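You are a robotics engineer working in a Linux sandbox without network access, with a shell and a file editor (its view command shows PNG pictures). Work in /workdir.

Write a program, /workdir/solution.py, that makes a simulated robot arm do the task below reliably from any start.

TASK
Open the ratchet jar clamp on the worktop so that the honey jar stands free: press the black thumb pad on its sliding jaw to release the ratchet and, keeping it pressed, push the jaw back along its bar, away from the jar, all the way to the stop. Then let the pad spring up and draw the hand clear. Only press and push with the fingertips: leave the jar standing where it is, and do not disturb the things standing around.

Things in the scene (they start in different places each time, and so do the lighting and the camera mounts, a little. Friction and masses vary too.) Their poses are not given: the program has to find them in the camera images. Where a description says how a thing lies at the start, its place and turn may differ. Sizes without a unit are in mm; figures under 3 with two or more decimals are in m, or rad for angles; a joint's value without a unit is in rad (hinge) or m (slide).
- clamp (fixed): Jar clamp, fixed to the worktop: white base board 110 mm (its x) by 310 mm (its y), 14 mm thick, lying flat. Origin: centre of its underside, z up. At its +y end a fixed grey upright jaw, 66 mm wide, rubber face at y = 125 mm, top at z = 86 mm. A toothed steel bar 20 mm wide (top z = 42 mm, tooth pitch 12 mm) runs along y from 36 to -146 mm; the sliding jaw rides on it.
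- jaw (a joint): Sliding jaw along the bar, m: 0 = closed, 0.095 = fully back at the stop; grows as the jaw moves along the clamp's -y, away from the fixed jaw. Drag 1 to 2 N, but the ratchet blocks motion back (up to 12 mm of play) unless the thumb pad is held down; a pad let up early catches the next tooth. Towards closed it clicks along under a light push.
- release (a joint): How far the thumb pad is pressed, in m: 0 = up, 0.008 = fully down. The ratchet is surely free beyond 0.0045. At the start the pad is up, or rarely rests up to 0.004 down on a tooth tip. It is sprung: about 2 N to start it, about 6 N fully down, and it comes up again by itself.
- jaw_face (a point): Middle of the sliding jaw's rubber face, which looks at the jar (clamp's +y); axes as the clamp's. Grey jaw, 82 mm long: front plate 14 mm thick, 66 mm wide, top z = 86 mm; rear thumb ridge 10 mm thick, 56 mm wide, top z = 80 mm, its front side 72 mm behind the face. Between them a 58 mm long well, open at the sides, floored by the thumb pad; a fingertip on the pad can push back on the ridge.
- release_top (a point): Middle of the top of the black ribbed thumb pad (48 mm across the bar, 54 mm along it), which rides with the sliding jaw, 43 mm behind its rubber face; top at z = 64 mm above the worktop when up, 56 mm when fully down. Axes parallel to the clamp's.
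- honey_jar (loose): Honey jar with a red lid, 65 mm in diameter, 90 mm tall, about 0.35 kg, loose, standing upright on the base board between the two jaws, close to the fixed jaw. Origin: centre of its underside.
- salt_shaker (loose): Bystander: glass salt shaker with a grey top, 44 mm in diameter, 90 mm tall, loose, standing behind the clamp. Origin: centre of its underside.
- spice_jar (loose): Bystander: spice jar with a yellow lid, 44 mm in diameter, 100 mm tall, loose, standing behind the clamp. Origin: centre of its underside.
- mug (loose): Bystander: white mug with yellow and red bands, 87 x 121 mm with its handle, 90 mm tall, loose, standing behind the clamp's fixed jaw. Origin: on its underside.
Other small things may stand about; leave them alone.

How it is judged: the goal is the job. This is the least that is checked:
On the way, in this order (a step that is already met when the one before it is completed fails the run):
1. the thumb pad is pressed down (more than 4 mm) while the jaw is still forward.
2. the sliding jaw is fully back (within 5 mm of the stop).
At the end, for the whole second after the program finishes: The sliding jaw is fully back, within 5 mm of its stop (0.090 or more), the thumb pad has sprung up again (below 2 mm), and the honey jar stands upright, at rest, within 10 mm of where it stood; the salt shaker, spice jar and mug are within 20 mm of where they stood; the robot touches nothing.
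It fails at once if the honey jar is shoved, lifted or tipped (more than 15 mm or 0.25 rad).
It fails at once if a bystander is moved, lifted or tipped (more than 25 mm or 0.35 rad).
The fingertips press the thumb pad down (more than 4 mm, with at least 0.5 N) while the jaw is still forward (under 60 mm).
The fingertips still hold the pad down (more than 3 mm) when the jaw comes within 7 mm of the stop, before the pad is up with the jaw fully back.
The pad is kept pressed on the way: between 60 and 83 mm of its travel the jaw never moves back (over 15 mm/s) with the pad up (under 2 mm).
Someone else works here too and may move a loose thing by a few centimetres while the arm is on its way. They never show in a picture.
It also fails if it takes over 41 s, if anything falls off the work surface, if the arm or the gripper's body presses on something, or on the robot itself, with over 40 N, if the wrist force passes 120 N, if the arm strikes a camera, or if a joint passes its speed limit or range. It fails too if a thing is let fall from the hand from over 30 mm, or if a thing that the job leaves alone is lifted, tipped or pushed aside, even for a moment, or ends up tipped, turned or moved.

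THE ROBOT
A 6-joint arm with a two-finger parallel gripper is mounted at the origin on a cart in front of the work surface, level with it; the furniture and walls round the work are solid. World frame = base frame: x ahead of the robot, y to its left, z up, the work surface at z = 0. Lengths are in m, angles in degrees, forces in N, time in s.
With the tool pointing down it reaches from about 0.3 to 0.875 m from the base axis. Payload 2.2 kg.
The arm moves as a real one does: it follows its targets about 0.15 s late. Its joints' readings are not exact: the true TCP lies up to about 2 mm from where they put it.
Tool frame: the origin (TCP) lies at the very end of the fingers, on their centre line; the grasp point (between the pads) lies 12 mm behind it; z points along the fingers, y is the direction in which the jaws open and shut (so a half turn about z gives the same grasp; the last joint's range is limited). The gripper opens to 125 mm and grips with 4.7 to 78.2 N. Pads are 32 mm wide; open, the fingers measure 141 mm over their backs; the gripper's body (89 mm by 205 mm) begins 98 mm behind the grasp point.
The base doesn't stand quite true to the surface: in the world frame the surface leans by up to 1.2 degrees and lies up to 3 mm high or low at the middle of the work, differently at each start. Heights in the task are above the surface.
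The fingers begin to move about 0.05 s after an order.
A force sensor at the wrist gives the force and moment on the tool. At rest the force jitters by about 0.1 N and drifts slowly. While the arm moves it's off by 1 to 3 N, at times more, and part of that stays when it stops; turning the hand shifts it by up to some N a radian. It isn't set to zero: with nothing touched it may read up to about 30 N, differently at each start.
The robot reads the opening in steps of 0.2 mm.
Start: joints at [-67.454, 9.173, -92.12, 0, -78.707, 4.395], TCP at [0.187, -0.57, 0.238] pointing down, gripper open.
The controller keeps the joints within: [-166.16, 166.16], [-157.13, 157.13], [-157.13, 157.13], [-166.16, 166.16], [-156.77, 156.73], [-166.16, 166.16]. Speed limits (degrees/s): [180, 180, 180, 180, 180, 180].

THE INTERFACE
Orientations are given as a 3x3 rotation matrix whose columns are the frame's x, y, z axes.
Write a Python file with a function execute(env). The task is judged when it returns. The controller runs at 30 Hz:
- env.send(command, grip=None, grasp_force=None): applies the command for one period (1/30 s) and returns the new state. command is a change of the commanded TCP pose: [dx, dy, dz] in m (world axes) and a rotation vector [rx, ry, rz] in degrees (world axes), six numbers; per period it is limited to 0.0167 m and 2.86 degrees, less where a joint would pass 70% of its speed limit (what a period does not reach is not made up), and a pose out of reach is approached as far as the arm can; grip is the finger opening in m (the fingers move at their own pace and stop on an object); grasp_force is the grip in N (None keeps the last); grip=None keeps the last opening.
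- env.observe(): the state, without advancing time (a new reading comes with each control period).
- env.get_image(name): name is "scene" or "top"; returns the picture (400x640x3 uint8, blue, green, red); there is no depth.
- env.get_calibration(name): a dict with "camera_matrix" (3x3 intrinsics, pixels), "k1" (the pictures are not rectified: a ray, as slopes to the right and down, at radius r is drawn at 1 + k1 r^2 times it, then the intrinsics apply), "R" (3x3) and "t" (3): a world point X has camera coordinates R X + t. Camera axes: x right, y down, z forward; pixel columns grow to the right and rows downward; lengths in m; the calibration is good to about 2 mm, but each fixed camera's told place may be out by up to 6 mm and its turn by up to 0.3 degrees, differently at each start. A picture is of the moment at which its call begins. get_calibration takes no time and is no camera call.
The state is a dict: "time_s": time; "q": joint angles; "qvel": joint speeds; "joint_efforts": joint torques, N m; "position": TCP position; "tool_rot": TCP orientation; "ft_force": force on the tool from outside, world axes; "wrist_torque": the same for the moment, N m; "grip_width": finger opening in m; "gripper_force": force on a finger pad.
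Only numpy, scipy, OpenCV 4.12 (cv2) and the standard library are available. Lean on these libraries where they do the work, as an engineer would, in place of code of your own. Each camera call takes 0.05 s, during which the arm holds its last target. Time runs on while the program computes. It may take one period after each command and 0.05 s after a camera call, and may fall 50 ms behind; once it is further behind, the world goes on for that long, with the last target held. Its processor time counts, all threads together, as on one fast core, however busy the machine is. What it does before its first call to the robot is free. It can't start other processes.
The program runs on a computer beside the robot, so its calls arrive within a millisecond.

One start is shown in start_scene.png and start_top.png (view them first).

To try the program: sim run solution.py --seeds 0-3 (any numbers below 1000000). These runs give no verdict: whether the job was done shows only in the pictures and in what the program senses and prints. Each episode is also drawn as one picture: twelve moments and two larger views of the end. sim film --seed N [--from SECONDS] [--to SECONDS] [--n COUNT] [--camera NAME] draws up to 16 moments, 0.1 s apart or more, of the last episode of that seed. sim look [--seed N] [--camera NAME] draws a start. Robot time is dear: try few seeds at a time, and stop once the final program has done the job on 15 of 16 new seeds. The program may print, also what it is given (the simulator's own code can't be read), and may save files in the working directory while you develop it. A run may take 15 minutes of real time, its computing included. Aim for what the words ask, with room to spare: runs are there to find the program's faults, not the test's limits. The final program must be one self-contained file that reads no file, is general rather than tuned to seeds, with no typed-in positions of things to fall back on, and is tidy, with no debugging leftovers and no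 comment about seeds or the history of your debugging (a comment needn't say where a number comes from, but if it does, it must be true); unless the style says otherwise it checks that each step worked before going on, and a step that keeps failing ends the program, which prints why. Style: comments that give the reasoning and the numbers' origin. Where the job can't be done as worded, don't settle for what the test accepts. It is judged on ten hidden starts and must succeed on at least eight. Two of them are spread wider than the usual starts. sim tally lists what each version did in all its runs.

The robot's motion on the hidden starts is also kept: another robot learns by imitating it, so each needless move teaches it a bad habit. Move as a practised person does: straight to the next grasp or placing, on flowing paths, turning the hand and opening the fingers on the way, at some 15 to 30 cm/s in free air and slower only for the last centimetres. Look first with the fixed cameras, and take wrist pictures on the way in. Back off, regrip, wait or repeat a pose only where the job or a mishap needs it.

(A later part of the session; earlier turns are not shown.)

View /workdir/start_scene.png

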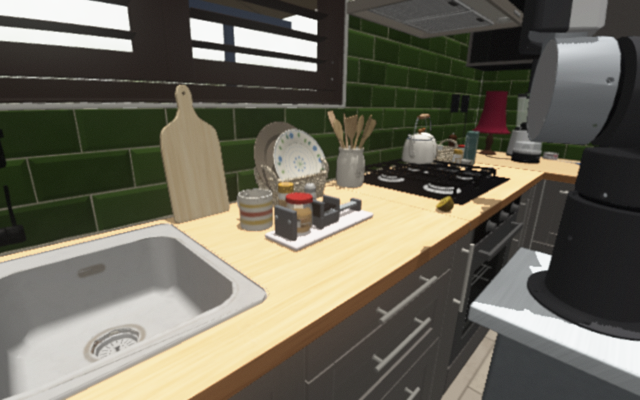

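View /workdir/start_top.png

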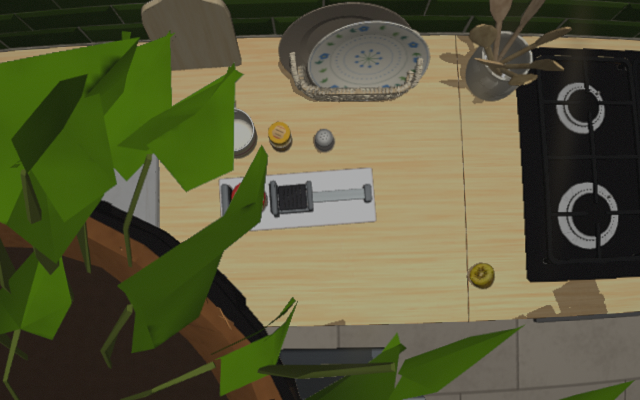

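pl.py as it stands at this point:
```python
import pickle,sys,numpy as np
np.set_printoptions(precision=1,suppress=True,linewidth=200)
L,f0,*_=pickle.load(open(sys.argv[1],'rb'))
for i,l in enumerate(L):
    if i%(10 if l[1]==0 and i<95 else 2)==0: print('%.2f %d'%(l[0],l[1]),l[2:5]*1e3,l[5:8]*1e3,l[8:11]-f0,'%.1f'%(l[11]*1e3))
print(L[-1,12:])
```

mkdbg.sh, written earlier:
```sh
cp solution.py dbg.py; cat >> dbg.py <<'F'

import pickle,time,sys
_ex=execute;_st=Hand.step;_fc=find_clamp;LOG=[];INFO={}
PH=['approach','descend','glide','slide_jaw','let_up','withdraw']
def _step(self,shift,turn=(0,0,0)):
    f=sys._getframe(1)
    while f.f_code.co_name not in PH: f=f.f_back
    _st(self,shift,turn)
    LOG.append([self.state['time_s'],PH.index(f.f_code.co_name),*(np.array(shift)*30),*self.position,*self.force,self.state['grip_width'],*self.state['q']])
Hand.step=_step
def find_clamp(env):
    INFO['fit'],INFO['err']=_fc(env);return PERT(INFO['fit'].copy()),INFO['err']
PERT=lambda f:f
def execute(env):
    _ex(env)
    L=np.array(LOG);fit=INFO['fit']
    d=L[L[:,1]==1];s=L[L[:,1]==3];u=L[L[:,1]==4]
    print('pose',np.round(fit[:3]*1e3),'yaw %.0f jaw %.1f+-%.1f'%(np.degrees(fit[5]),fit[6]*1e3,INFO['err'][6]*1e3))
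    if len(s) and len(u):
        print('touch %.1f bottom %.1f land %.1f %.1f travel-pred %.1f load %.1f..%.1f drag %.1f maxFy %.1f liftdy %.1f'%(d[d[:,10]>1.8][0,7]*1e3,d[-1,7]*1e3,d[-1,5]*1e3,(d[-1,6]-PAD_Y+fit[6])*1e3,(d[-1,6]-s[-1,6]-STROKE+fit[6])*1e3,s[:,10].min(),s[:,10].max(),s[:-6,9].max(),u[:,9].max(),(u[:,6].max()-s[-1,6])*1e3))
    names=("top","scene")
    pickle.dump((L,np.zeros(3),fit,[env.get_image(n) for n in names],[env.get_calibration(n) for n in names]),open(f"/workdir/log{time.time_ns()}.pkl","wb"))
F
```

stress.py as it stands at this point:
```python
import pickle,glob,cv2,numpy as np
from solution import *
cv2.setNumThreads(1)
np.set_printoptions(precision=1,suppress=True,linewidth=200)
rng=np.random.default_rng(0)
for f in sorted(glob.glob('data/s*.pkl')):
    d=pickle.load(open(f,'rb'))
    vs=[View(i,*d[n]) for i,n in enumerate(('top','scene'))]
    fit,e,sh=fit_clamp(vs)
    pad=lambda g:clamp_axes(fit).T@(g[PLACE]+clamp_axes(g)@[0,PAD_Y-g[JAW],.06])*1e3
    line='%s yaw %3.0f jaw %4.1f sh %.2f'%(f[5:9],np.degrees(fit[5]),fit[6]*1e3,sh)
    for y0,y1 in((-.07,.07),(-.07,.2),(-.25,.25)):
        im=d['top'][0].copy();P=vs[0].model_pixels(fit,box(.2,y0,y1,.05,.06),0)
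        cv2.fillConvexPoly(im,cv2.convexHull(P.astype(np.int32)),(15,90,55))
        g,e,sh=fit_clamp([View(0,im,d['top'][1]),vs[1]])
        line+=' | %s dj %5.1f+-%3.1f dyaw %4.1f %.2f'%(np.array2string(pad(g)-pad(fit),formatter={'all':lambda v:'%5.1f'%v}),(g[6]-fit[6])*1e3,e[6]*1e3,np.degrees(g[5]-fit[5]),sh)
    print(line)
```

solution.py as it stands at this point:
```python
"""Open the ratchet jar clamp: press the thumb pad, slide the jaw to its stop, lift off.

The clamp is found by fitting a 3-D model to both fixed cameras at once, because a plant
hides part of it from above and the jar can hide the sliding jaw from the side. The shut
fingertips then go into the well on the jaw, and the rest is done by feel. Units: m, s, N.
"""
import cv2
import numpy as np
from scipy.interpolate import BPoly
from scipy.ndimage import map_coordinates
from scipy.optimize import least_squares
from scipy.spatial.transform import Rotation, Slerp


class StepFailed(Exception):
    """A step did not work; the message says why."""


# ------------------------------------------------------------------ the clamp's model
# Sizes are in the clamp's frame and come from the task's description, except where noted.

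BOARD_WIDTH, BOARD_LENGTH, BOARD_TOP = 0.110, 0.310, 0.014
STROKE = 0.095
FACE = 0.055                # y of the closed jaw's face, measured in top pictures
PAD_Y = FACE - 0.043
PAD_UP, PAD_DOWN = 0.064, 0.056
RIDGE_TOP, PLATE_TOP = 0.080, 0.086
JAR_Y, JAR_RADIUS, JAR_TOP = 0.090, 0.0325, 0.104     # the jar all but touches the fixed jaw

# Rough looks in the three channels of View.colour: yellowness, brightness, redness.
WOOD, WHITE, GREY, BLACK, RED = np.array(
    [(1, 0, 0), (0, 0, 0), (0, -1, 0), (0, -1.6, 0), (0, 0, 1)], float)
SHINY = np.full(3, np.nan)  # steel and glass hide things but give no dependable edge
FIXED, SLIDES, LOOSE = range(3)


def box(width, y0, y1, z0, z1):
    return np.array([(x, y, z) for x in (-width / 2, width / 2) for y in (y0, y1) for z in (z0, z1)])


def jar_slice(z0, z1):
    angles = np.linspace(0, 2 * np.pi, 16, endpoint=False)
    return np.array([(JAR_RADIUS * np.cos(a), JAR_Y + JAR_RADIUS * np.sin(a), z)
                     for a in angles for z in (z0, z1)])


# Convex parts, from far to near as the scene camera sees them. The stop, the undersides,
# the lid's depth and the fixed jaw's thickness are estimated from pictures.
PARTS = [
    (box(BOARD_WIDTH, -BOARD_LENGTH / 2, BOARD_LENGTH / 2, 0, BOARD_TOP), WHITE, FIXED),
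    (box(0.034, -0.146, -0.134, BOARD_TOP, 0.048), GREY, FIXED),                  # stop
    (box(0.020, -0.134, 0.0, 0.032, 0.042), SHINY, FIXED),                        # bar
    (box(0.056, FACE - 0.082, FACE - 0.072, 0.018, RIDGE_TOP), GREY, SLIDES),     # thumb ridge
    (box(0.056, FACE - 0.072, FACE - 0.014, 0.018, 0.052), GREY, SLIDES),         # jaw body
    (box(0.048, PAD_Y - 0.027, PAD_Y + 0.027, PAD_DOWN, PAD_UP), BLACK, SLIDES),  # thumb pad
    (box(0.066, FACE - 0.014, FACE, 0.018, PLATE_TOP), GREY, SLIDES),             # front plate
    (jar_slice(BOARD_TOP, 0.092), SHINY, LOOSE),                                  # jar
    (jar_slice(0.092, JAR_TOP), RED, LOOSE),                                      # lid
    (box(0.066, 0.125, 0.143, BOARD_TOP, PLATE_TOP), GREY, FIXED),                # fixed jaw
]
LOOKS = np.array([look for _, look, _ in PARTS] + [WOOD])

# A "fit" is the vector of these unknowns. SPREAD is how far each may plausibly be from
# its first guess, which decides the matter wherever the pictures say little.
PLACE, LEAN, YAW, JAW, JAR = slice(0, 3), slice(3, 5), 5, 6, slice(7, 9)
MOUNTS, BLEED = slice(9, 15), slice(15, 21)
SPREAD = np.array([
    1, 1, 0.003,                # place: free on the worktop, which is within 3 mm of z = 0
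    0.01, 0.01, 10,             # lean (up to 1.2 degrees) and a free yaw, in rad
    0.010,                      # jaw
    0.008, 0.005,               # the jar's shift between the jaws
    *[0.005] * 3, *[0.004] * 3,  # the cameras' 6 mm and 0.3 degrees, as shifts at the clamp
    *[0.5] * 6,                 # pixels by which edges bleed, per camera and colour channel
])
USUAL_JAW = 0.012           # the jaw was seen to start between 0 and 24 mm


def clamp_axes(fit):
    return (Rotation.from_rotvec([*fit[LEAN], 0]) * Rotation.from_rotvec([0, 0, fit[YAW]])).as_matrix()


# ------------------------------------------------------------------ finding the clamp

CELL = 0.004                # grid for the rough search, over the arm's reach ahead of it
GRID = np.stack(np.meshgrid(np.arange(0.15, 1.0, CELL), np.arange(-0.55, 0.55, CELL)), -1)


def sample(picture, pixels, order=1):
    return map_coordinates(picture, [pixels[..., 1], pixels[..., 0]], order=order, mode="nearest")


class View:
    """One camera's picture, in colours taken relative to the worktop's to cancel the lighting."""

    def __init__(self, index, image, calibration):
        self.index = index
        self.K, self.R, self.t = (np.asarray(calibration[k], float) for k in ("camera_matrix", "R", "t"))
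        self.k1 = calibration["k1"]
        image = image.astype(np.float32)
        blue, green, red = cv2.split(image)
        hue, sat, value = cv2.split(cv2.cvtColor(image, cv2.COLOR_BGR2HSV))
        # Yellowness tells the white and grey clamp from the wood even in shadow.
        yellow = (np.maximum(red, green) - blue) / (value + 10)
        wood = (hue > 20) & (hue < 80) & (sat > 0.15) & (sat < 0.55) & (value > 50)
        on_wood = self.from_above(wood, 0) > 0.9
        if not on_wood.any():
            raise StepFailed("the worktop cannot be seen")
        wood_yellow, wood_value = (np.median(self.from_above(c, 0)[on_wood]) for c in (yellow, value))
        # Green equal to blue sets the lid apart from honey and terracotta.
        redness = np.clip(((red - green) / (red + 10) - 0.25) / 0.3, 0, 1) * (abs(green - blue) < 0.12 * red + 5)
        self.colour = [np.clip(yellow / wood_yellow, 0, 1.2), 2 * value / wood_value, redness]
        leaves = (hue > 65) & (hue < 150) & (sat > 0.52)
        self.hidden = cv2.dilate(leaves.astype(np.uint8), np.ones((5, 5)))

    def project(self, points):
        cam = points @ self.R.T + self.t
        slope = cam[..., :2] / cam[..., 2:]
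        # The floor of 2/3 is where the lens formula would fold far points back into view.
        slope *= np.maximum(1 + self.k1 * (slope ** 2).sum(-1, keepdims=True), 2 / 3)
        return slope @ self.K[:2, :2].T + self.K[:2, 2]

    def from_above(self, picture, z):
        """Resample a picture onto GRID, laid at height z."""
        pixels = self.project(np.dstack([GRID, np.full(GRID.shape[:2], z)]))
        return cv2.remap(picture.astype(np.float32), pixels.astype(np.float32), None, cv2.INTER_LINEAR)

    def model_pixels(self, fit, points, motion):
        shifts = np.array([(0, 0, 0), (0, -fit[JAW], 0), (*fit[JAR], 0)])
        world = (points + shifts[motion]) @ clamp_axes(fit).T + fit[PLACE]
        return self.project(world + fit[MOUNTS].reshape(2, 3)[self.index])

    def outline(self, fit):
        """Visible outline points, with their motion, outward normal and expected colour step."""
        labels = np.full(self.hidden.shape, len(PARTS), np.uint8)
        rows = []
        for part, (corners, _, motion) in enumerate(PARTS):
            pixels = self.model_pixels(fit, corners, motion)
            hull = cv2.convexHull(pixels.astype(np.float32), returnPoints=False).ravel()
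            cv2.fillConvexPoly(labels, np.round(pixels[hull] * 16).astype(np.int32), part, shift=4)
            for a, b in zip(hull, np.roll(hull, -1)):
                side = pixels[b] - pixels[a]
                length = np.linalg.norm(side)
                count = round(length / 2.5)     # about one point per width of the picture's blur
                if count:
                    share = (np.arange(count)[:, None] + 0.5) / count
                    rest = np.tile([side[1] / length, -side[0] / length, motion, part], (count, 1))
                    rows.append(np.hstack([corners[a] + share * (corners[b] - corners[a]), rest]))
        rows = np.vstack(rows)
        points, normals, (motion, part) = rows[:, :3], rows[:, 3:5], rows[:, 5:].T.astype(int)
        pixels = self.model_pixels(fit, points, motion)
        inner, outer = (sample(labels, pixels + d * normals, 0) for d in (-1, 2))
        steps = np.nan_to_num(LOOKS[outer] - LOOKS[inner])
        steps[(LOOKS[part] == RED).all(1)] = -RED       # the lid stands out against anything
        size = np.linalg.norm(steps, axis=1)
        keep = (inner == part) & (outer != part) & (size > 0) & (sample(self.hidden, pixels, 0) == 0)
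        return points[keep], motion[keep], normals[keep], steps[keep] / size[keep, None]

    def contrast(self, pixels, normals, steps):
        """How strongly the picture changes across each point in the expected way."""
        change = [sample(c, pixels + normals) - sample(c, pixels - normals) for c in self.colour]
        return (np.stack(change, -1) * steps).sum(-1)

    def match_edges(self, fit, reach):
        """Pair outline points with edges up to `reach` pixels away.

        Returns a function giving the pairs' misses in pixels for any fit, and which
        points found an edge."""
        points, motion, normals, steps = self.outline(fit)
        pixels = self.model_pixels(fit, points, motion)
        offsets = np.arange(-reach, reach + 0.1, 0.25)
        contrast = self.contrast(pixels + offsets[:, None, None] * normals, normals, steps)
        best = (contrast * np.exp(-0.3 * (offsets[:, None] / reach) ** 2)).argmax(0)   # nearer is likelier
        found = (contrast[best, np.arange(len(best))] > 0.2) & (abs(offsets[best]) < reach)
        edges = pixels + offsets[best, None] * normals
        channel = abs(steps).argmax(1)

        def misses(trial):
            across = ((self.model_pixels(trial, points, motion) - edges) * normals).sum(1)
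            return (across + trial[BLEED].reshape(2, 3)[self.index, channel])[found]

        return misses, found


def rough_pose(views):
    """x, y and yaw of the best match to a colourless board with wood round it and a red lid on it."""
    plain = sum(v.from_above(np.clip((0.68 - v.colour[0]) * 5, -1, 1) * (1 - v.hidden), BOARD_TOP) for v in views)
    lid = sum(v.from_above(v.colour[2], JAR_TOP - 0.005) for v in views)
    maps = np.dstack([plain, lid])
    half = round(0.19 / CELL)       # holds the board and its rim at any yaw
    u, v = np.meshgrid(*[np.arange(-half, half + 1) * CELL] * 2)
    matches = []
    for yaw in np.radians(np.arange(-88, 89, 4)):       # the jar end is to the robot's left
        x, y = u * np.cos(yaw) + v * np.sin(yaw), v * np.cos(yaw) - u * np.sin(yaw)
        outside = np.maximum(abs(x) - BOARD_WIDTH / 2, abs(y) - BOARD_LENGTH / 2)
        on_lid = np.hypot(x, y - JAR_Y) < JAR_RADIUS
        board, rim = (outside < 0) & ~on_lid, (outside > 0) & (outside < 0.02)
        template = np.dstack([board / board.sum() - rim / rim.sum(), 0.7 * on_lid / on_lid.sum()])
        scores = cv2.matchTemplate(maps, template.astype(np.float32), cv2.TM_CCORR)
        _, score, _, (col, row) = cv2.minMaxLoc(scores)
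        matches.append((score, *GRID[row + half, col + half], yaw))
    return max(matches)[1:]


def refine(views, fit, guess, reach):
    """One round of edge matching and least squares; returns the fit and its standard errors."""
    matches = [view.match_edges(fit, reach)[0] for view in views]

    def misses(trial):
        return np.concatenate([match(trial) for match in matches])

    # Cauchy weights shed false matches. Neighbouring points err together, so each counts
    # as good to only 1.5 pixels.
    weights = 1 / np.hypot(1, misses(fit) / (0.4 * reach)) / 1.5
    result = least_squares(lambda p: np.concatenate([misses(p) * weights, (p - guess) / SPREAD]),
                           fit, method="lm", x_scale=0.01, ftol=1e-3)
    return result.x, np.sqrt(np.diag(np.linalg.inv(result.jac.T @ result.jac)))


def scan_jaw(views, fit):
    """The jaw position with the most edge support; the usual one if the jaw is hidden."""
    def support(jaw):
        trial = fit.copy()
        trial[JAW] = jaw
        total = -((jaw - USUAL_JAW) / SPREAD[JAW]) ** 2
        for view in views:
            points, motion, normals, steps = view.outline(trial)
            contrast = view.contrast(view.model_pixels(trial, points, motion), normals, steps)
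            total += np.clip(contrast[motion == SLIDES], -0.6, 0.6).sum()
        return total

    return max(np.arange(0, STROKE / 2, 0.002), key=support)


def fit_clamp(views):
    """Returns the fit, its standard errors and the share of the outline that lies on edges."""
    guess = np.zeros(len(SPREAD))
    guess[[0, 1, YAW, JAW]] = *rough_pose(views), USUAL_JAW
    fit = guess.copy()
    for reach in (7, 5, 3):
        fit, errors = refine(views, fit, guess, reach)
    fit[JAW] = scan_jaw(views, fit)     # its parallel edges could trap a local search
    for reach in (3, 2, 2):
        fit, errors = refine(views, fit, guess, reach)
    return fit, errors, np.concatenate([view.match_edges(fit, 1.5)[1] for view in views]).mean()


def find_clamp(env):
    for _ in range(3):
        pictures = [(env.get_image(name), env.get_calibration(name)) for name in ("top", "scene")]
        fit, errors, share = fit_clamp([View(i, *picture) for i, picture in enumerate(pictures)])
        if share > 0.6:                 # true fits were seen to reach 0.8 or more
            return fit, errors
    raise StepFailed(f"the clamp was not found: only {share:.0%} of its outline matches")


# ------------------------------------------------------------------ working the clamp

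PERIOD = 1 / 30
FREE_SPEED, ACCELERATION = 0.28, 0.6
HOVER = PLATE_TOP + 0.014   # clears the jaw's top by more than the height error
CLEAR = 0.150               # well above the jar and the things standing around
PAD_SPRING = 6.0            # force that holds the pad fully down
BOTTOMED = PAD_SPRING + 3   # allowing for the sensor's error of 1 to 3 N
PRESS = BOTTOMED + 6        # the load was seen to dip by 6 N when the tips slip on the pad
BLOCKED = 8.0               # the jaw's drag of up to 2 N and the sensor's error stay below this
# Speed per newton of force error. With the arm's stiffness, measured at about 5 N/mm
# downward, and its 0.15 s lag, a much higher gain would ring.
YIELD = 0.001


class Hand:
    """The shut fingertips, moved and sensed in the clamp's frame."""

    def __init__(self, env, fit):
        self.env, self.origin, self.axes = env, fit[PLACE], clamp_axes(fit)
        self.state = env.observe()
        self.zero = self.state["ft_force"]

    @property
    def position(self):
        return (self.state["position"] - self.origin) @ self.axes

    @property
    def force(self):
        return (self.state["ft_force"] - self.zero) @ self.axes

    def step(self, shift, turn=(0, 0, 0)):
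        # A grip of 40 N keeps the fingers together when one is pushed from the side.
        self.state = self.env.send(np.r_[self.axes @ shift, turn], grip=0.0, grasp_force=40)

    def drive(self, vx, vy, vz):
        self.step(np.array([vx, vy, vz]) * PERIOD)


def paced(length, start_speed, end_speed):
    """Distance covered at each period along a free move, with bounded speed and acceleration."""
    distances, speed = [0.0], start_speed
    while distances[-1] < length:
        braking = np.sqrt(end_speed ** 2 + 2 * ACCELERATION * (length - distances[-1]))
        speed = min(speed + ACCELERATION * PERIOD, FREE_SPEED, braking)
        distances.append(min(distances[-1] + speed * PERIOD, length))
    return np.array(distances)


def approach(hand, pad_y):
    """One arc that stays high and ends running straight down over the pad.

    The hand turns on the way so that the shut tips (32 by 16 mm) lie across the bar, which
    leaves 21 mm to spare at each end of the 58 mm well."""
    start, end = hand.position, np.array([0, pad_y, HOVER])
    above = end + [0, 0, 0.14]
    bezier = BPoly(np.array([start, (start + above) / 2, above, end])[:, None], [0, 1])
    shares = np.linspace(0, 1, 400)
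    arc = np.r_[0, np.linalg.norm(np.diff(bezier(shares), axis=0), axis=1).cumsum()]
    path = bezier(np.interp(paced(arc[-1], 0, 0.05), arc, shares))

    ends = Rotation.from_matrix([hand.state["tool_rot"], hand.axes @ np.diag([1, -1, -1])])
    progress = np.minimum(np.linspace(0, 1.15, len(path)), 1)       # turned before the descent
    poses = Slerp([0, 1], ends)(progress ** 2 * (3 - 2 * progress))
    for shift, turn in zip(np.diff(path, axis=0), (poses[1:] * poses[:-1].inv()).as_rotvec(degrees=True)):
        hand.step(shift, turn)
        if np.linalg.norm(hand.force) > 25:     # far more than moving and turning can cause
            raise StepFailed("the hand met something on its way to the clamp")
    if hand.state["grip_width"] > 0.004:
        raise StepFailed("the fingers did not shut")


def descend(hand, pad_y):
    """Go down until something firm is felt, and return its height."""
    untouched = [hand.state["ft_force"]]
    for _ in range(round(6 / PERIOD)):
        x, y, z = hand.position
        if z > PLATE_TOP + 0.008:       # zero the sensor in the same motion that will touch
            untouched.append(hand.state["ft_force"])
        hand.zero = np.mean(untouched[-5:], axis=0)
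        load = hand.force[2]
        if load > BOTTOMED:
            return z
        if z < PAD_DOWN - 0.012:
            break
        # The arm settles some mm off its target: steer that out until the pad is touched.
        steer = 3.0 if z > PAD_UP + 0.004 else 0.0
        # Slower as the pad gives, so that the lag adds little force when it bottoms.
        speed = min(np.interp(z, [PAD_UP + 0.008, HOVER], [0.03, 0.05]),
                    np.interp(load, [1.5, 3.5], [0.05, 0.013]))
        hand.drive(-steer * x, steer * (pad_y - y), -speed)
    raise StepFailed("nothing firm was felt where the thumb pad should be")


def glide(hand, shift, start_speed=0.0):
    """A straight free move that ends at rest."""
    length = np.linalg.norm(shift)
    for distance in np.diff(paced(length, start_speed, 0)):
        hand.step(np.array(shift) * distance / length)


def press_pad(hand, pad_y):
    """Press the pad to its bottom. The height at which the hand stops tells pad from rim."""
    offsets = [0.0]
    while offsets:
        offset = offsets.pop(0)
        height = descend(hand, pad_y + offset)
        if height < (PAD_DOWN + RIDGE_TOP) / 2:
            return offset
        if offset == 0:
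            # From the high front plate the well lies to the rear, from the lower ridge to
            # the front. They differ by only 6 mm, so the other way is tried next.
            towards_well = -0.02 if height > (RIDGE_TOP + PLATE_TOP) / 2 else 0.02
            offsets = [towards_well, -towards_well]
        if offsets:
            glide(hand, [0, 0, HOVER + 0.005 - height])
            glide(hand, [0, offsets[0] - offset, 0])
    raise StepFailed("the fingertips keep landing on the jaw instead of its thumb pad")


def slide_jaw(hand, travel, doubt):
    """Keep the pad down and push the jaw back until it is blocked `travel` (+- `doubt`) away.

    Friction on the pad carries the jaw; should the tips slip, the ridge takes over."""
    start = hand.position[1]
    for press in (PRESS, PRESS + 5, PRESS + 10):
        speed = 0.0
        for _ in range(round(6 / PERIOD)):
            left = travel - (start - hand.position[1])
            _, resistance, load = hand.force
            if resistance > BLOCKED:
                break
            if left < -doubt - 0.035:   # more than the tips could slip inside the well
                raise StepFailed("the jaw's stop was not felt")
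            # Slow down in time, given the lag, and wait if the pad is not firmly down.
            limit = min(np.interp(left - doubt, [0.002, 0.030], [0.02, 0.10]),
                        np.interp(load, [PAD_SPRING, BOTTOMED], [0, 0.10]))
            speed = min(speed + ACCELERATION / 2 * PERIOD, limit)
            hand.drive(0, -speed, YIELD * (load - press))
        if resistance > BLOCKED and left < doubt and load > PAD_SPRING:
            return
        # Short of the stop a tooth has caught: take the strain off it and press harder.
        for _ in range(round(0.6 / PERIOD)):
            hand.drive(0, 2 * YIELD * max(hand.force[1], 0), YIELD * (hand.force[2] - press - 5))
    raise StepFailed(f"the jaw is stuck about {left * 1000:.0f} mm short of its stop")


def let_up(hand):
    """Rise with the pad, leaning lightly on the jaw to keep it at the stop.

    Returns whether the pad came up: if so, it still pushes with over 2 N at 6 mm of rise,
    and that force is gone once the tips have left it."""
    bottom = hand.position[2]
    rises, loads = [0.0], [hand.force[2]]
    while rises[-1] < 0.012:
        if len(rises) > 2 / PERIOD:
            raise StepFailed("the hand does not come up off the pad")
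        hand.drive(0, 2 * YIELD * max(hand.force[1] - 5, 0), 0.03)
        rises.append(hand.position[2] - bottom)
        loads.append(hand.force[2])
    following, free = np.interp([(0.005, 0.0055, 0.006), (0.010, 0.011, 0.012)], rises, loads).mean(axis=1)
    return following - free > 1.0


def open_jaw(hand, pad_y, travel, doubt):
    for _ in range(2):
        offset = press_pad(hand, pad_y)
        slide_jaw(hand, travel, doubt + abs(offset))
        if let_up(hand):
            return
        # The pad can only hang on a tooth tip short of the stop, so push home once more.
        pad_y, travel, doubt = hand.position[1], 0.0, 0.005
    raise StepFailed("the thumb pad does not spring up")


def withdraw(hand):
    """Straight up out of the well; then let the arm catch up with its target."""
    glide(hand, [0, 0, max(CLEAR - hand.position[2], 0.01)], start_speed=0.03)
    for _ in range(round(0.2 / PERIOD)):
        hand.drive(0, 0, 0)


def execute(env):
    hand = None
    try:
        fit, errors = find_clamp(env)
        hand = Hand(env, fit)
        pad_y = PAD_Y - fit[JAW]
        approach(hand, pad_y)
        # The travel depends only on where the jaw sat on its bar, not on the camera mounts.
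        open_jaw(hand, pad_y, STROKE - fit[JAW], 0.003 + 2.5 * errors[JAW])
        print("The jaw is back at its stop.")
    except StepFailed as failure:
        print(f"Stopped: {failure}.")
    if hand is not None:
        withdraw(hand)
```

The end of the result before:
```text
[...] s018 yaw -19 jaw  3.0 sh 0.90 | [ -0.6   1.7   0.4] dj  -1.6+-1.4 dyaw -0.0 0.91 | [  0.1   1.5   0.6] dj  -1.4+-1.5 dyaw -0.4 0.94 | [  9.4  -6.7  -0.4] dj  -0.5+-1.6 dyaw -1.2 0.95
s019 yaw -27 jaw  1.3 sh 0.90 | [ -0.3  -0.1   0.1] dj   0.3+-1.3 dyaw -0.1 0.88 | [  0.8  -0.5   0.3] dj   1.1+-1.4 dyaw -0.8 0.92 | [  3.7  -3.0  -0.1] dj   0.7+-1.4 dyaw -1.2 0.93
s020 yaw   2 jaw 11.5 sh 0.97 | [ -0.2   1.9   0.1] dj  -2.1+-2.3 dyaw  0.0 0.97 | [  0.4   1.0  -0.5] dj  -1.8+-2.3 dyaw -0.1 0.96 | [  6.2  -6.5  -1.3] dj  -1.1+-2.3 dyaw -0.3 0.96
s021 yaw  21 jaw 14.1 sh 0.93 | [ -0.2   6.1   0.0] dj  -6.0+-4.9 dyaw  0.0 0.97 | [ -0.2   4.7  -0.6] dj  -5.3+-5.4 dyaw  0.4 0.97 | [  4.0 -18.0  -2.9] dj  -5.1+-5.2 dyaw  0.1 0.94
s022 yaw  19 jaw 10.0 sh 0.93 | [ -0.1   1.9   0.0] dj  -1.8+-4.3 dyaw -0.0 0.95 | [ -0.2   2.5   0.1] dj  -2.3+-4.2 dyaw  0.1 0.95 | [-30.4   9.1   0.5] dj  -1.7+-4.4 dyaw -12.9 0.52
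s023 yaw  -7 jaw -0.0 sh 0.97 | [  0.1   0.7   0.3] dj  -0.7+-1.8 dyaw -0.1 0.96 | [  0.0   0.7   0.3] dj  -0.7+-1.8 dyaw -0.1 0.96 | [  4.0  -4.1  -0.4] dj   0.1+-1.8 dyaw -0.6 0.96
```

```bash
cd /workdir; cat > st2.py <<'E'
import pickle,glob,cv2,numpy as np,sys
import solution as S
from solution import *
cv2.setNumThreads(1)
cases=[]
for f in sorted(glob.glob('data/s*.pkl')):
    d=pickle.load(open(f,'rb'))
    vs=[View(i,*d[n]) for i,n in enumerate(('top','scene'))]
    fit,e,sh=fit_clamp(vs);cases.append((vs,fit))
    for y0,y1 in((-.07,.07),(-.07,.2),(-.25,.25),(-.25,.05)):
        im=d['top'][0].copy();P=vs[0].model_pixels(fit,box(.2,y0,y1,.05,.06),0)
        cv2.fillConvexPoly(im,cv2.convexHull(P.astype(np.int32)),(15,90,55))
        cases.append(([View(0,im,d['top'][1]),vs[1]],fit))
src=open('solution.py').read()
base="np.clip((0.68 - v.colour[0]) * 5, -1, 1) * (1 - v.hidden)"
for name,new,lw in (('base',base,.7),('dark',base+" * (v.colour[1] > 1)",.7),('dark1.2',base+" * (v.colour[1] > 1.2)",.7),('dark lid1.5',base+" * (v.colour[1] > 1)",1.5),('dark1.4',base+" * (v.colour[1] > 1.4)",1.0)):
    g={};exec(src.replace(base,new).replace("0.7 * on_lid","%f * on_lid"%lw),g)
    E=[]
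    for vs,fit in cases:
        x,y,a=g['rough_pose'](vs);E.append((np.hypot(x-fit[0],y-fit[1])*1e3,abs(np.degrees(a-fit[5]))))
    E=np.array(E);print(name,np.round(np.percentile(E,[50,90,97,100],axis=0).T,1).tolist())
E
OMP_NUM_THREADS=1 OPENBLAS_NUM_THREADS=1 python3 st2.py
```

```text
base [[10.8, 26.1, 35.4, 46.4], [1.6, 6.1, 10.7, 14.4]]
dark [[11.2, 28.0, 36.2, 46.4], [1.7, 7.7, 12.5, 14.7]]
dark1.2 [[11.2, 28.1, 37.3, 46.4], [1.8, 7.6, 10.5, 14.4]]
dark lid1.5 [[10.6, 27.4, 36.2, 41.1], [1.8, 9.9, 14.2, 16.5]]
dark1.4 [[11.4, 30.2, 34.9, 42.9], [1.8, 8.5, 12.9, 14.4]]
```

```bash
cd /workdir; python3 - <<'E'
s=open('st2.py').read()
s=s[:s.index("for name,new,lw")]+'''
import time
from multiprocessing import Pool
def run(a):
    z,dark,lw,reach=a
    t=src.replace("v.hidden), BOARD_TOP)","v.hidden)%s, %f)"%(" * (v.colour[1] > 1.1)" if dark else "",z)).replace("0.7 * on_lid","%f * on_lid"%lw).replace("(7, 5, 3)",reach)
    g={};exec(t,g);E=[];F=[]
    for vs,fit in cases:
        x,y,w=g['rough_pose'](vs);E.append((np.hypot(x-fit[0],y-fit[1])*1e3,abs(np.degrees(w-fit[5]))))
        f,e,sh=g['fit_clamp'](vs);F.append(sh)
    return a,np.round(np.percentile(E,[50,90,97,100],axis=0).T,1).tolist(),np.round(np.sort(F)[:6],2)
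for r in Pool(4).map(run,[(z,d,l,r) for z in(.014,.007) for d,l in((0,.7),(1,1.2)) for r in("(7, 5, 3)","(14, 10, 7, 5, 3)")]):print(*r)
'''
open('st2.py','w').write(s)
E
OMP_NUM_THREADS=1 OPENBLAS_NUM_THREADS=1 python3 st2.py
```

```text
(0.014, 0, 0.7, '(7, 5, 3)') [[10.8, 26.1, 35.4, 46.4], [1.6, 6.1, 10.7, 14.4]] [0.49 0.49 0.52 0.61 0.7  0.77]
(0.014, 0, 0.7, '(14, 10, 7, 5, 3)') [[10.8, 26.1, 35.4, 46.4], [1.6, 6.1, 10.7, 14.4]] [0.46 0.6  0.68 0.76 0.79 0.8 ]
(0.014, 1, 1.2, '(7, 5, 3)') [[11.3, 27.8, 37.3, 41.1], [1.8, 8.7, 13.8, 14.7]] [0.49 0.5  0.51 0.59 0.63 0.69]
(0.014, 1, 1.2, '(14, 10, 7, 5, 3)') [[11.3, 27.8, 37.3, 41.1], [1.8, 8.7, 13.8, 14.7]] [0.46 0.5  0.75 0.76 0.77 0.77]
(0.007, 0, 0.7, '(7, 5, 3)') [[6.2, 13.8, 20.6, 35.8], [1.3, 3.5, 5.1, 10.7]] [0.51 0.74 0.77 0.79 0.8  0.81]
(0.007, 0, 0.7, '(14, 10, 7, 5, 3)') [[6.2, 13.8, 20.6, 35.8], [1.3, 3.5, 5.1, 10.7]] [0.46 0.8  0.8  0.81 0.83 0.83]
(0.007, 1, 1.2, '(7, 5, 3)') [[6.8, 16.3, 24.5, 35.8], [1.3, 4.5, 10.2, 13.7]] [0.51 0.73 0.74 0.77 0.79 0.8 ]
(0.007, 1, 1.2, '(14, 10, 7, 5, 3)') [[6.8, 16.3, 24.5, 35.8], [1.3, 4.5, 10.2, 13.7]] [0.46 0.79 0.8  0.81 0.83 0.83]
```

```bash
cd /workdir; python3 - <<'E'
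s=open('solution.py').read()
def rep(a,b):
    global s
    assert a in s,a
    s=s.replace(a,b)
rep('''    plain = sum(v.from_above(np.clip((0.68 - v.colour[0]) * 5, -1, 1) * (1 - v.hidden), BOARD_TOP) for v in views)
''','''    # At the board's mid-height, since the low scene camera sees its sides as well as its top.
    plain = sum(v.from_above(np.clip((0.68 - v.colour[0]) * 5, -1, 1) * (1 - v.hidden), BOARD_TOP / 2)
                for v in views)
''')
a=s.index("def fit_clamp");b=s.index("# ------------------------------------------------------------------ working")
s=s[:a]+'''def fit_clamp(views, twist=0.0):
    """Returns the fit, its standard errors and the share of the outline that lies on edges.

    The search starts from the rough pose, turned about the jar by `twist`."""
    x, y, yaw = rough_pose(views)
    guess = np.zeros(len(SPREAD))
    guess[[0, 1, YAW, JAW]] = x, y, yaw, USUAL_JAW
    jar = clamp_axes(guess) @ [0, JAR_Y, 0]
    guess[YAW] += twist
    guess[PLACE] += jar - clamp_axes(guess) @ [0, JAR_Y, 0]
    fit = guess.copy()
    for reach in (14, 10, 7, 5, 3):
        fit, errors = refine(views, fit, guess, reach)
    fit[JAW] = scan_jaw(views, fit)     # its parallel edges could trap a local search
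    for reach in (3, 2, 2):
        fit, errors = refine(views, fit, guess, reach)
    return fit, errors, np.concatenate([view.match_edges(fit, 1.5)[1] for view in views]).mean()


def find_clamp(env):
    """True fits were seen to match 80% of the outline or more, false ones 70% or less."""
    pictures = [(env.get_image(name), env.get_calibration(name)) for name in ("top", "scene")]
    views = [View(index, *picture) for index, picture in enumerate(pictures)]
    tries = []
    for twist in np.radians([0, 10, -10]):
        tries.append(fit_clamp(views, twist))
        fit, errors, share = max(tries, key=lambda result: result[2])
        if share > 0.78:
            break
    if share < 0.65:        # the best of three tries is let off for poor light
        raise StepFailed(f"the clamp was not found: only {share:.0%} of its outline matches")
    return fit, errors


'''+s[b:]
rep("0.003 + 2.5 * errors[JAW]","0.004 + 3 * errors[JAW]")
open('solution.py','w').write(s)
s=open('stress.py').read()
rep("g,e,sh=fit_clamp([View(0,im,d['top'][1]),vs[1]])","V=[View(0,im,d['top'][1]),vs[1]];g,e,sh=fit_clamp(V)\n        if sh<.78: line+=' RETRY';g,e,sh=max([(g,e,sh)]+[fit_clamp(V,t) for t in(.175,-.175)],key=lambda r:r[2])")
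open('stress.py','w').write(s)
E
OMP_NUM_THREADS=1 OPENBLAS_NUM_THREADS=1 python3 stress.py; sh mkdbg.sh; sim run dbg.py --seeds 100-105
```

```text
s000 yaw  18 jaw  9.2 sh 0.97 | [ -0.2   2.6   0.1] dj  -2.4+-3.0 dyaw -0.1 0.97 | [ -0.2   2.6   0.1] dj  -2.4+-3.0 dyaw -0.1 0.97 | [  1.5 -11.3  -1.0] dj  -0.9+-3.1 dyaw -0.4 0.99
s001 yaw   9 jaw -0.5 sh 0.95 | [  0.0   0.7   0.2] dj  -0.7+-3.0 dyaw -0.1 0.95 | [ -0.1   0.7   0.4] dj  -0.5+-2.9 dyaw -0.1 0.95 | [  7.1  -7.3  -0.6] dj   0.5+-2.8 dyaw -0.2 0.96
s002 yaw  40 jaw 17.0 sh 0.93 | [  0.0   8.1   0.2] dj  -8.0+-6.6 dyaw  0.0 0.93 | [  0.0  10.5   0.7] dj  -9.4+-6.1 dyaw  0.0 0.96 | [ -0.1 -10.1  -0.9] dj  -8.2+-5.7 dyaw  0.1 0.99
s003 yaw -14 jaw  9.4 sh 0.86 | [ -0.0   3.4   0.0] dj  -3.5+-1.7 dyaw  0.0 0.87 | [  0.9   2.7  -0.4] dj  -3.3+-1.9 dyaw -0.3 0.92 | [  3.4  -3.3  -0.9] dj  -1.1+-1.7 dyaw -1.1 0.96
s004 yaw  35 jaw 10.3 sh 0.98 | [ -0.1   0.6   0.0] dj  -0.5+-7.4 dyaw -0.0 0.99 | [ -0.2   2.0   0.4] dj  -1.3+-7.5 dyaw  0.2 0.99 | [  2.2 -23.6  -1.7] dj  -0.1+-8.1 dyaw  0.3 0.99
s005 yaw  -2 jaw 13.4 sh 0.87 | [ -0.6   5.0   0.3] dj  -4.8+-2.3 dyaw  0.1 0.83 | [ -0.2   5.2  -0.1] dj  -5.6+-2.4 dyaw -0.1 0.87 | [ 14.9 -10.8  -1.8] dj  -2.5+-2.2 dyaw -0.8 0.91
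s006 yaw   6 jaw 15.1 sh 0.93 | [ -0.3   6.5   0.1] dj  -6.3+-3.4 dyaw -0.0 0.97 | [  0.5   5.3  -0.5] dj  -6.3+-3.4 dyaw -0.4 0.96 | [ 11.2 -11.6  -2.2] dj  -4.8+-3.5 dyaw -0.7 0.93
s007 yaw -14 jaw  3.0 sh 0.84 | [ -0.3   0.8   0.1] dj  -0.7+-1.5 dyaw  0.0 0.83 | [  2.4  -0.9  -0.7] dj   0.3+-1.5 dyaw -1.1 0.94 | [  7.4  -6.6  -1.4] dj   1.1+-1.5 dyaw -1.8 0.90
s008 yaw  -7 jaw 22.0 sh 0.89 | [ -0.5   4.0   0.4] dj  -3.9+-1.8 dyaw -0.1 0.92 | [ -0.4   3.8   0.3] dj  -3.8+-1.8 dyaw -0.2 0.92 | [ 12.0  -3.8  -0.8] dj  -2.0+-1.9 dyaw -0.7 0.93
s009 yaw   6 jaw  5.5 sh 0.94 | [ -0.6   3.3   0.0] dj  -3.1+-2.3 dyaw -0.0 0.94 | [  0.0   2.9  -0.4] dj  -3.3+-2.3 dyaw -0.1 0.96 | [  1.2  -3.8  -0.8] dj  -3.2+-2.4 dyaw -0.4 0.96
s010 yaw  -5 jaw 11.1 sh 0.93 | [  0.1   1.3   0.1] dj  -1.4+-1.8 dyaw -0.2 0.94 | [  0.4   0.9  -0.0] dj  -1.1+-1.9 dyaw -0.3 0.95 | [ 11.6 -12.1  -1.6] dj   0.5+-1.9 dyaw -1.2 0.97
s011 yaw -36 jaw 23.6 sh 0.93 | [  0.0   0.1   0.2] dj  -0.1+-1.1 dyaw  0.0 0.94 | [  0.5   0.1   0.4] dj   0.1+-1.2 dyaw -0.2 0.96 | [  4.4   0.7   0.2] dj   0.2+-1.3 dyaw -0.3 0.95
s012 yaw  -4 jaw 15.1 sh 0.91 | [ -0.2   1.9   0.0] dj  -1.7+-1.7 dyaw  0.0 0.89 | [ -0.5   2.2   0.4] dj  -1.9+-1.8 dyaw  0.1 0.92 | [  5.7  -4.8  -0.3] dj  -1.2+-1.9 dyaw -0.2 0.90
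s013 yaw  37 jaw 11.0 sh 0.91 | [ -0.1   0.9   0.1] dj  -0.8+-9.1 dyaw -0.0 0.88 | [ -0.3   1.5   0.4] dj  -0.7+-7.3 dyaw -0.5 0.97 | [ -1.0 -12.2  -0.9] dj  -0.8+-7.9 dyaw -0.6 0.98
s014 yaw  -1 jaw  3.8 sh 0.93 | [ -0.0   1.9   0.0] dj  -2.0+-1.9 dyaw  0.0 0.95 | [  0.5   1.0  -0.1] dj  -1.4+-1.9 dyaw -0.3 0.95 | [  5.9  -8.9  -1.2] dj   0.0+-1.9 dyaw -1.0 0.94
s015 yaw -40 jaw 10.0 sh 0.86 | [ -0.2  -0.2  -0.1] dj   0.3+-1.1 dyaw -0.0 0.83 | [  1.5  -0.8  -0.1] dj   1.1+-1.1 dyaw -1.1 0.85 | [  7.4  -3.8  -0.5] dj   1.2+-1.1 dyaw -2.2 0.81
s016 yaw   1 jaw 22.7 sh 0.91 | [ -0.4   7.4   0.1] dj  -7.3+-2.6 dyaw  0.0 0.95 | [ -0.3   6.9  -0.6] dj  -7.4+-2.7 dyaw  0.1 0.95 | [  5.3   3.3  -1.2] dj  -6.7+-2.6 dyaw  0.0 0.94
s017 yaw -17 jaw  0.3 sh 0.85 | [ -0.1   0.5   0.0] dj  -0.5+-1.3 dyaw  0.1 0.85 | [  3.5  -0.5  -0.1] dj   0.7+-1.4 dyaw -1.1 0.87 | [ 15.9  -2.7  -1.0] dj   1.6+-1.5 dyaw -1.3 0.90
s018 yaw -19 jaw  3.0 sh 0.90 | [ -0.6   1.7   0.4] dj  -1.6+-1.4 dyaw -0.0 0.91 | [  0.3   1.4   0.5] dj  -1.4+-1.5 dyaw -0.4 0.94 | [  9.2  -6.6  -0.4] dj  -0.6+-1.6 dyaw -1.2 0.95
s019 yaw -27 jaw  1.4 sh 0.90 | [ -0.1   0.0   0.0] dj   0.1+-1.4 dyaw -0.0 0.88 | [  1.3  -0.1   0.2] dj   0.6+-1.3 dyaw -0.6 0.93 | [  3.4  -2.7  -0.0] dj   0.7+-1.4 dyaw -1.1 0.93
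s020 yaw   2 jaw 11.5 sh 0.97 | [ -0.2   2.0   0.1] dj  -2.1+-2.3 dyaw  0.0 0.97 | [  0.4   1.0  -0.5] dj  -1.7+-2.3 dyaw -0.1 0.96 | [  6.4  -6.7  -1.3] dj  -1.1+-2.3 dyaw -0.3 0.95
s021 yaw  21 jaw 14.2 sh 0.93 | [ -0.2   6.1   0.0] dj  -5.9+-4.9 dyaw  0.0 0.97 | [ -0.2   4.6  -0.6] dj  -5.3+-5.4 dyaw  0.4 0.97 | [  4.1 -17.6  -2.9] dj  -5.5+-5.3 dyaw  0.1 0.95
s022 yaw  19 jaw 10.0 sh 0.93 | [ -0.1   1.8  -0.0] dj  -1.8+-4.3 dyaw -0.0 0.95 | [ -0.2   2.3   0.1] dj  -2.2+-4.2 dyaw  0.1 0.95 RETRY | [  2.4  -5.0  -0.7] dj  -2.5+-4.3 dyaw -0.0 0.93
s023 yaw  -7 jaw -0.0 sh 0.97 | [  0.1   0.7   0.3] dj  -0.7+-1.8 dyaw -0.1 0.96 | [  0.1   0.7   0.3] dj  -0.7+-1.8 dyaw -0.1 0.96 | [  4.1  -4.3  -0.4] dj   0.1+-1.8 dyaw -0.6 0.96
seed 100: ran (9.78 s, 0.55 s of it while the program computed)
  peaks (forces smoothed over 0.04 s; joint_speed as a share of its limit): {'wrist_N': 21.12, 'joint_speed': 0.2}
  printed:
    The jaw is back at its stop.
    pose [591. 109.   0.] yaw 1 jaw 15.9+-0.8
    touch 63.2 bottom 56.1 land -0.1 0.1 travel-pred 0.9 load 9.6..20.9 drag 2.9 maxFy 11.0 liftdy -0.1
    padfollow [ 4.5  4.8  4.4  3.6  3.   3.1  1.9  1.3 -0.  -0.4 -0.3 -0.1] phases [0, 1, 3, 4, 2, 5] dz slide 0.4
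seed 101: ran (9.36 s, 0.53 s of it while the program computed)
  peaks (forces smoothed over 0.04 s; joint_speed as a share of its limit): {'wrist_N': 23.38, 'joint_speed': 0.19}
  printed:
    The jaw is back at its stop.
    pose [527. -22.  -2.] yaw 28 jaw 12.5+-0.8
    touch 63.1 bottom 56.7 land 0.3 -0.1 travel-pred -0.1 load 13.2..23.1 drag 3.5 maxFy 10.3 liftdy 0.0
    padfollow [ 4.   3.9  3.9  3.4  2.8  2.5  1.7  1.3 -0.2 -1.  -0.9 -0.8] phases [0, 1, 3, 4, 2, 5] dz slide 1.0
seed 102: ran (9.47 s, 0.47 s of it while the program computed)
  peaks (forces smoothed over 0.04 s; joint_speed as a share of its limit): {'wrist_N': 22.26, 'joint_speed': 0.21}
  printed:
    The jaw is back at its stop.
    pose [515. 118.  -2.] yaw 21 jaw 22.7+-0.9
    touch 64.6 bottom 58.2 land 0.1 -0.0 travel-pred -0.4 load 8.5..21.7 drag 4.2 maxFy 11.0 liftdy -0.1
    padfollow [ 4.7  4.9  3.8  3.7  2.6  1.8  1.4  1.1  0.4 -0.4 -0.7 -0.7] phases [0, 1, 3, 4, 2, 5] dz slide 0.7
seed 103: ran (9.13 s, 0.47 s of it while the program computed)
  peaks (forces smoothed over 0.04 s; joint_speed as a share of its limit): {'wrist_N': 24.28, 'joint_speed': 0.21}
  printed:
    The jaw is back at its stop.
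    pose [429. -59.  -2.] yaw 2 jaw 3.9+-0.7
    touch 62.6 bottom 54.8 land 0.0 -0.0 travel-pred -0.2 load 10.2..23.8 drag 3.3 maxFy 11.8 liftdy -0.1
    padfollow [ 4.2  4.   3.3  3.   2.6  2.3  2.2  1.8  0.4 -0.2 -0.3 -0.5] phases [0, 1, 3, 4, 2, 5] dz slide 0.4
seed 104: ran (9.68 s, 0.42 s of it while the program computed)
  peaks (forces smoothed over 0.04 s; joint_speed as a share of its limit): {'wrist_N': 20.54, 'joint_speed': 0.2}
  printed:
    The jaw is back at its stop.
    pose [556. 106.  -1.] yaw -2 jaw 13.4+-0.6
    touch 65.5 bottom 58.0 land -0.1 0.1 travel-pred 0.5 load 9.4..20.4 drag 3.2 maxFy 10.1 liftdy -0.1
    padfollow [ 5.6  5.5  4.9  4.2  3.8  3.3  2.7  1.2  0.3  0.  -0.4 -0.1] phases [0, 1, 3, 4, 2, 5] dz slide 0.4
seed 105: ran (9.69 s, 0.62 s of it while the program computed)
  peaks (forces smoothed over 0.04 s; joint_speed as a share of its limit): {'wrist_N': 21.8, 'joint_speed': 0.21}
  printed:
    The jaw is back at its stop.
    pose [513.  83.   2.] yaw 5 jaw 15.8+-0.9
    touch 64.9 bottom 58.1 land 0.1 0.0 travel-pred -0.1 load 13.5..20.3 drag 3.2 maxFy 11.4 liftdy -0.1
    padfollow [ 4.5  4.1  4.   3.4  2.9  2.6  2.1  0.9 -0.4 -0.4 -0.6 -0.1] phases [0, 1, 3, 4, 2, 5] dz slide 0.4
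seed 100 drawn, picture: /workdir/pics/film_34_100.png
seed 101 drawn, picture: /workdir/pics/film_34_101.png
seed 102 drawn, picture: /workdir/pics/film_34_102.png
seed 103 drawn, picture: /workdir/pics/film_34_103.png
seed 104 drawn, picture: /workdir/pics/film_34_104.png
seed 105 drawn, picture: /workdir/pics/film_34_105.png
6 run
```

View /workdir/pics/film_34_103.png

```bash
cd /workdir; mv log*.pkl old/; cp dbg.py pert.py; cat >> pert.py <<'E'
def PERT(f):
    f[:3]+=clamp_axes(f)@[0.008,(-1 if f[5]>.2 else 1)*0.028,0];return f
E
sim run pert.py --seeds 100-101; python3 pl.py $(ls log*.pkl|head -1) | sed -n 10,200p | awk 'NR%2==0'
```

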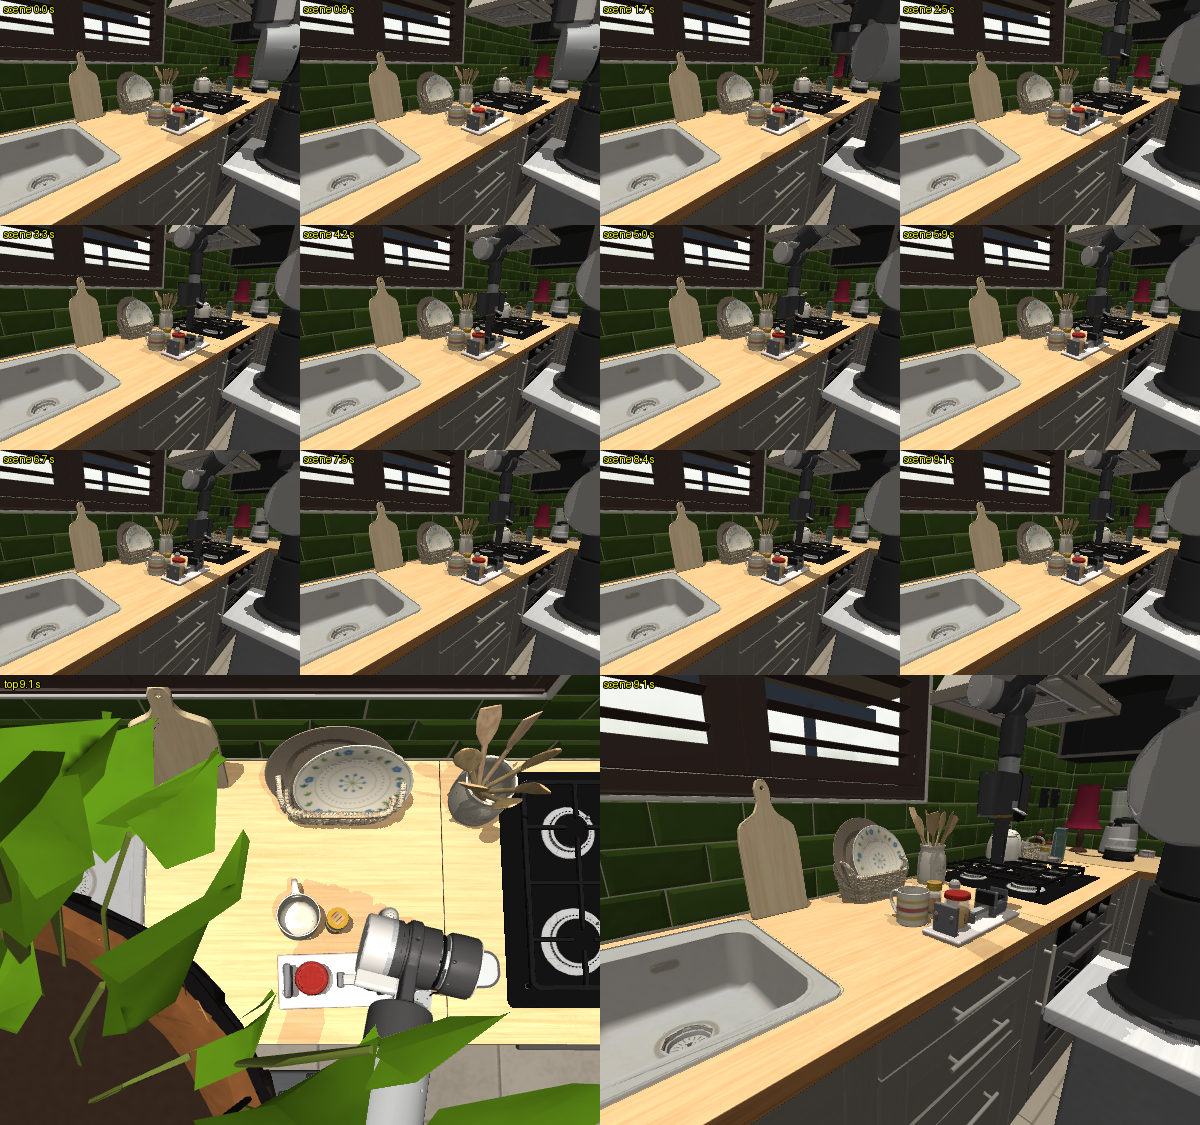

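```text
seed 100: ran (9.88 s, 0.55 s of it while the program computed)
  peaks (forces smoothed over 0.04 s; joint_speed as a share of its limit): {'wrist_N': 20.89, 'joint_speed': 0.2}
  printed:
    The jaw is back at its stop.
    pose [591. 109.   0.] yaw 1 jaw 15.9+-0.8
    touch 63.1 bottom 56.0 land -0.1 0.3 travel-pred 0.7 load 7.5..20.3 drag 3.3 maxFy 10.8 liftdy -0.1
    padfollow [ 4.3  4.3  4.3  2.6  2.   2.   2.   1.5  0.  -0.6 -1.1 -1. ] phases [0, 1, 3, 4, 2, 5] dz slide 0.5
seed 101: ran (11.29 s, 0.53 s of it while the program computed)
  peaks (forces smoothed over 0.04 s; joint_speed as a share of its limit): {'wrist_N': 21.14, 'joint_speed': 0.19}
  printed:
    The jaw is back at its stop.
    pose [527. -22.  -2.] yaw 28 jaw 12.5+-0.8
    touch 80.9 bottom 56.8 land 0.1 19.2 travel-pred -1.4 load 10.6..21.4 drag 2.7 maxFy 10.5 liftdy 0.0
    padfollow [ 4.4  4.6  4.3  3.7  2.9  2.1  1.7  1.9  0.5 -0.1  0.1  0.1] phases [0, 1, 2, 1, 3, 4, 2, 5] dz slide 0.9
seed 100 drawn, picture: /workdir/pics/film_36_100.png
seed 101 drawn, picture: /workdir/pics/film_36_101.png
2 run
3.59 1 [  8.5  13.7 -50. ] [ -2.2  -5.3 110.8] [-1.5  0.9  1. ] 0.4
3.73 1 [  0.5  14.6 -50. ] [  0.1  -5.  104.5] [0.2 0.4 0.9] 0.4
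3.86 1 [ -0.8   9.1 -49.2] [ 0.2 -3.  97.1] [ 0.   0.1 -0.1] 0.4
3.99 1 [ -0.4   3.6 -44.1] [ 0.1 -1.4 90. ] [ 0.1  0.3 -1. ] 0.4
4.12 1 [ -0.1   0.5 -39.5] [ 0.  -0.5 83.7] [ 0.2  0.  -1.2] 0.4
4.26 2 [ 0.  0. 40.] [ 0.6 -1.5 80.9] [-3.5  1.2 19.1] 0.4
4.39 2 [  0.   0. 120.] [ 0.5 -2.1 81. ] [-1.9 -0.7 13.1] 0.4
4.53 2 [ 0.   0.  39.9] [-3.1  0.9 85.8] [-2.1  1.7 -1.7] 0.4
4.66 2 [ 0. 80.  0.] [ 0.9 -0.7 97.6] [ 0.8 -1.   0.9] 0.4
4.79 2 [ 0.  64.2  0. ] [ 1.3  6.3 99.9] [-0.1 -1.1 -0.9] 0.4
4.92 1 [ -2.2  12.5 -49.8] [ 0.5 17.5 99.4] [ 0.2  0.8 -0.5] 0.4
5.06 1 [  0.   -5.5 -47.3] [-0.2 21.9 94.8] [-0.2 -0.3 -0.5] 0.4
5.19 1 [  0.2  -7.3 -43.1] [-0.1 21.9 88.7] [-0.4 -0.6 -0.2] 0.4
5.33 1 [  0.   -7.4 -38.4] [ 0.  21.8 82.2] [ 0.1 -0.5 -0.1] 0.4
5.46 1 [ -0.   -4.3 -34.3] [-0.  20.6 76.8] [-0.4 -1.  -0.7] 0.4
5.59 1 [  0.4  -0.8 -30.8] [-0.2 19.6 72. ] [-0.4 -0.7 -0.3] 0.4
5.72 1 [  0.7   1.1 -30. ] [-0.2 19.1 67.7] [0.4 0.1 0. ] 0.4
5.86 1 [  0.   0. -30.] [-0.1 18.9 64. ] [-0.3 -0.   2.3] 0.4
5.99 1 [  0.   0. -13.] [-0.  18.9 60.3] [-1.4  0.3  3.5] 0.4
6.12 1 [ -0.   0. -13.] [-0.  18.8 57.5] [-1.6  0.1  5.4] 0.4
6.26 3 [  0.  -20.   -4.4] [ 0.2 18.6 56.7] [-2.9  1.7 14.4] 0.4
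6.39 3 [  0.  -60.    5.4] [ 0.1 16.7 56.6] [-3.1  2.  20.9] 0.4
6.53 3 [   0.  -100.     5.5] [ 0.2 10.8 56.6] [-4.2  2.2 20.1] 0.4
6.66 3 [   0.  -100.     3.6] [ 0.1  0.1 56.8] [-3.6  1.8 18.4] 0.4
6.79 3 [  0.  -93.7   2.1] [  0.1 -13.   57. ] [-2.2  2.2 16.7] 0.4
6.92 3 [  0.  -55.9   1.1] [ -0.  -25.9  57.1] [-2.4  1.9 16.6] 0.4
7.06 3 [  0.  -25.4   0.1] [ -0.  -35.5  57.2] [-1.6  1.1 15.2] 0.4
7.19 3 [  0.  -20.    0.5] [ -0.  -40.8  57.3] [-2.5  1.1 15.6] 0.4
7.33 3 [  0.  -20.    0.2] [ -0.  -43.8  57.3] [-2.6  1.7 15. ] 0.4
7.46 3 [  0.  -20.   -0.3] [ -0.  -46.5  57.4] [-2.5  1.5 14.4] 0.4
7.59 3 [  0.  -20.    0.4] [ -0.1 -49.2  57.4] [-2.4  1.5 15.5] 0.4
7.72 3 [  0.  -20.    0.2] [ -0.1 -51.9  57.4] [-2.1  1.8 15. ] 0.4
7.86 3 [  0.  -20.    0.2] [ -0.1 -54.5  57.4] [-2.   1.4 15.2] 0.4
7.99 3 [  0.  -20.    0.5] [ -0.  -57.2  57.5] [-2.3  1.7 15.5] 0.4
8.12 3 [  0.  -20.    0.2] [ -0.1 -59.9  57.5] [-2.3  1.4 15.8] 0.4
8.26 3 [  0.  -20.    0.3] [ -0.1 -62.1  57.5] [-1.8  3.2 16.6] 0.4
8.39 3 [  0.  -20.    2.8] [ -0.1 -62.4  57.4] [-0.9  7.2 18.1] 0.4
8.53 4 [ 0.   9.9 30. ] [ -0.2 -62.6  57.4] [-0.4 10.5 17.1] 0.4
8.66 4 [ 0.  8. 30.] [ -0.5 -62.7  57.7] [1.3 6.2 5.1] 0.4
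8.79 4 [ 0.  0. 30.] [ -0.9 -63.7  60.9] [0.7 2.1 4. ] 0.4
8.93 4 [ 0.  0. 30.] [ -1.3 -64.4  65.6] [0.2 1.4 2. ] 0.4
9.06 4 [ 0.  0. 30.] [ -1.4 -65.2  70.2] [-0.2 -0.3 -0.2] 0.4
9.19 2 [  0.   0. 110.] [ -1.3 -65.3  75.5] [-0.  -1.2 -0.5] 0.4
9.32 2 [  0.   0. 190.] [ -1.8 -65.1  86.5] [ 0.  -0.1 -1.7] 0.4
9.46 2 [  0.    0.  179.2] [ -1.1 -65.5 108.3] [-0.9 -0.7 -0.2] 0.4
9.59 2 [ 0.   0.  92.6] [  0.4 -66.6 134.4] [ 0.6 -0.5  0.8] 0.4
9.72 5 [0. 0. 0.] [  0.7 -66.5 151. ] [ 0.6 -0.2  1.4] 0.4
9.86 5 [0. 0. 0.] [ -0.2 -65.5 154.7] [-0.4 -0.1  0.6] 0.4
```

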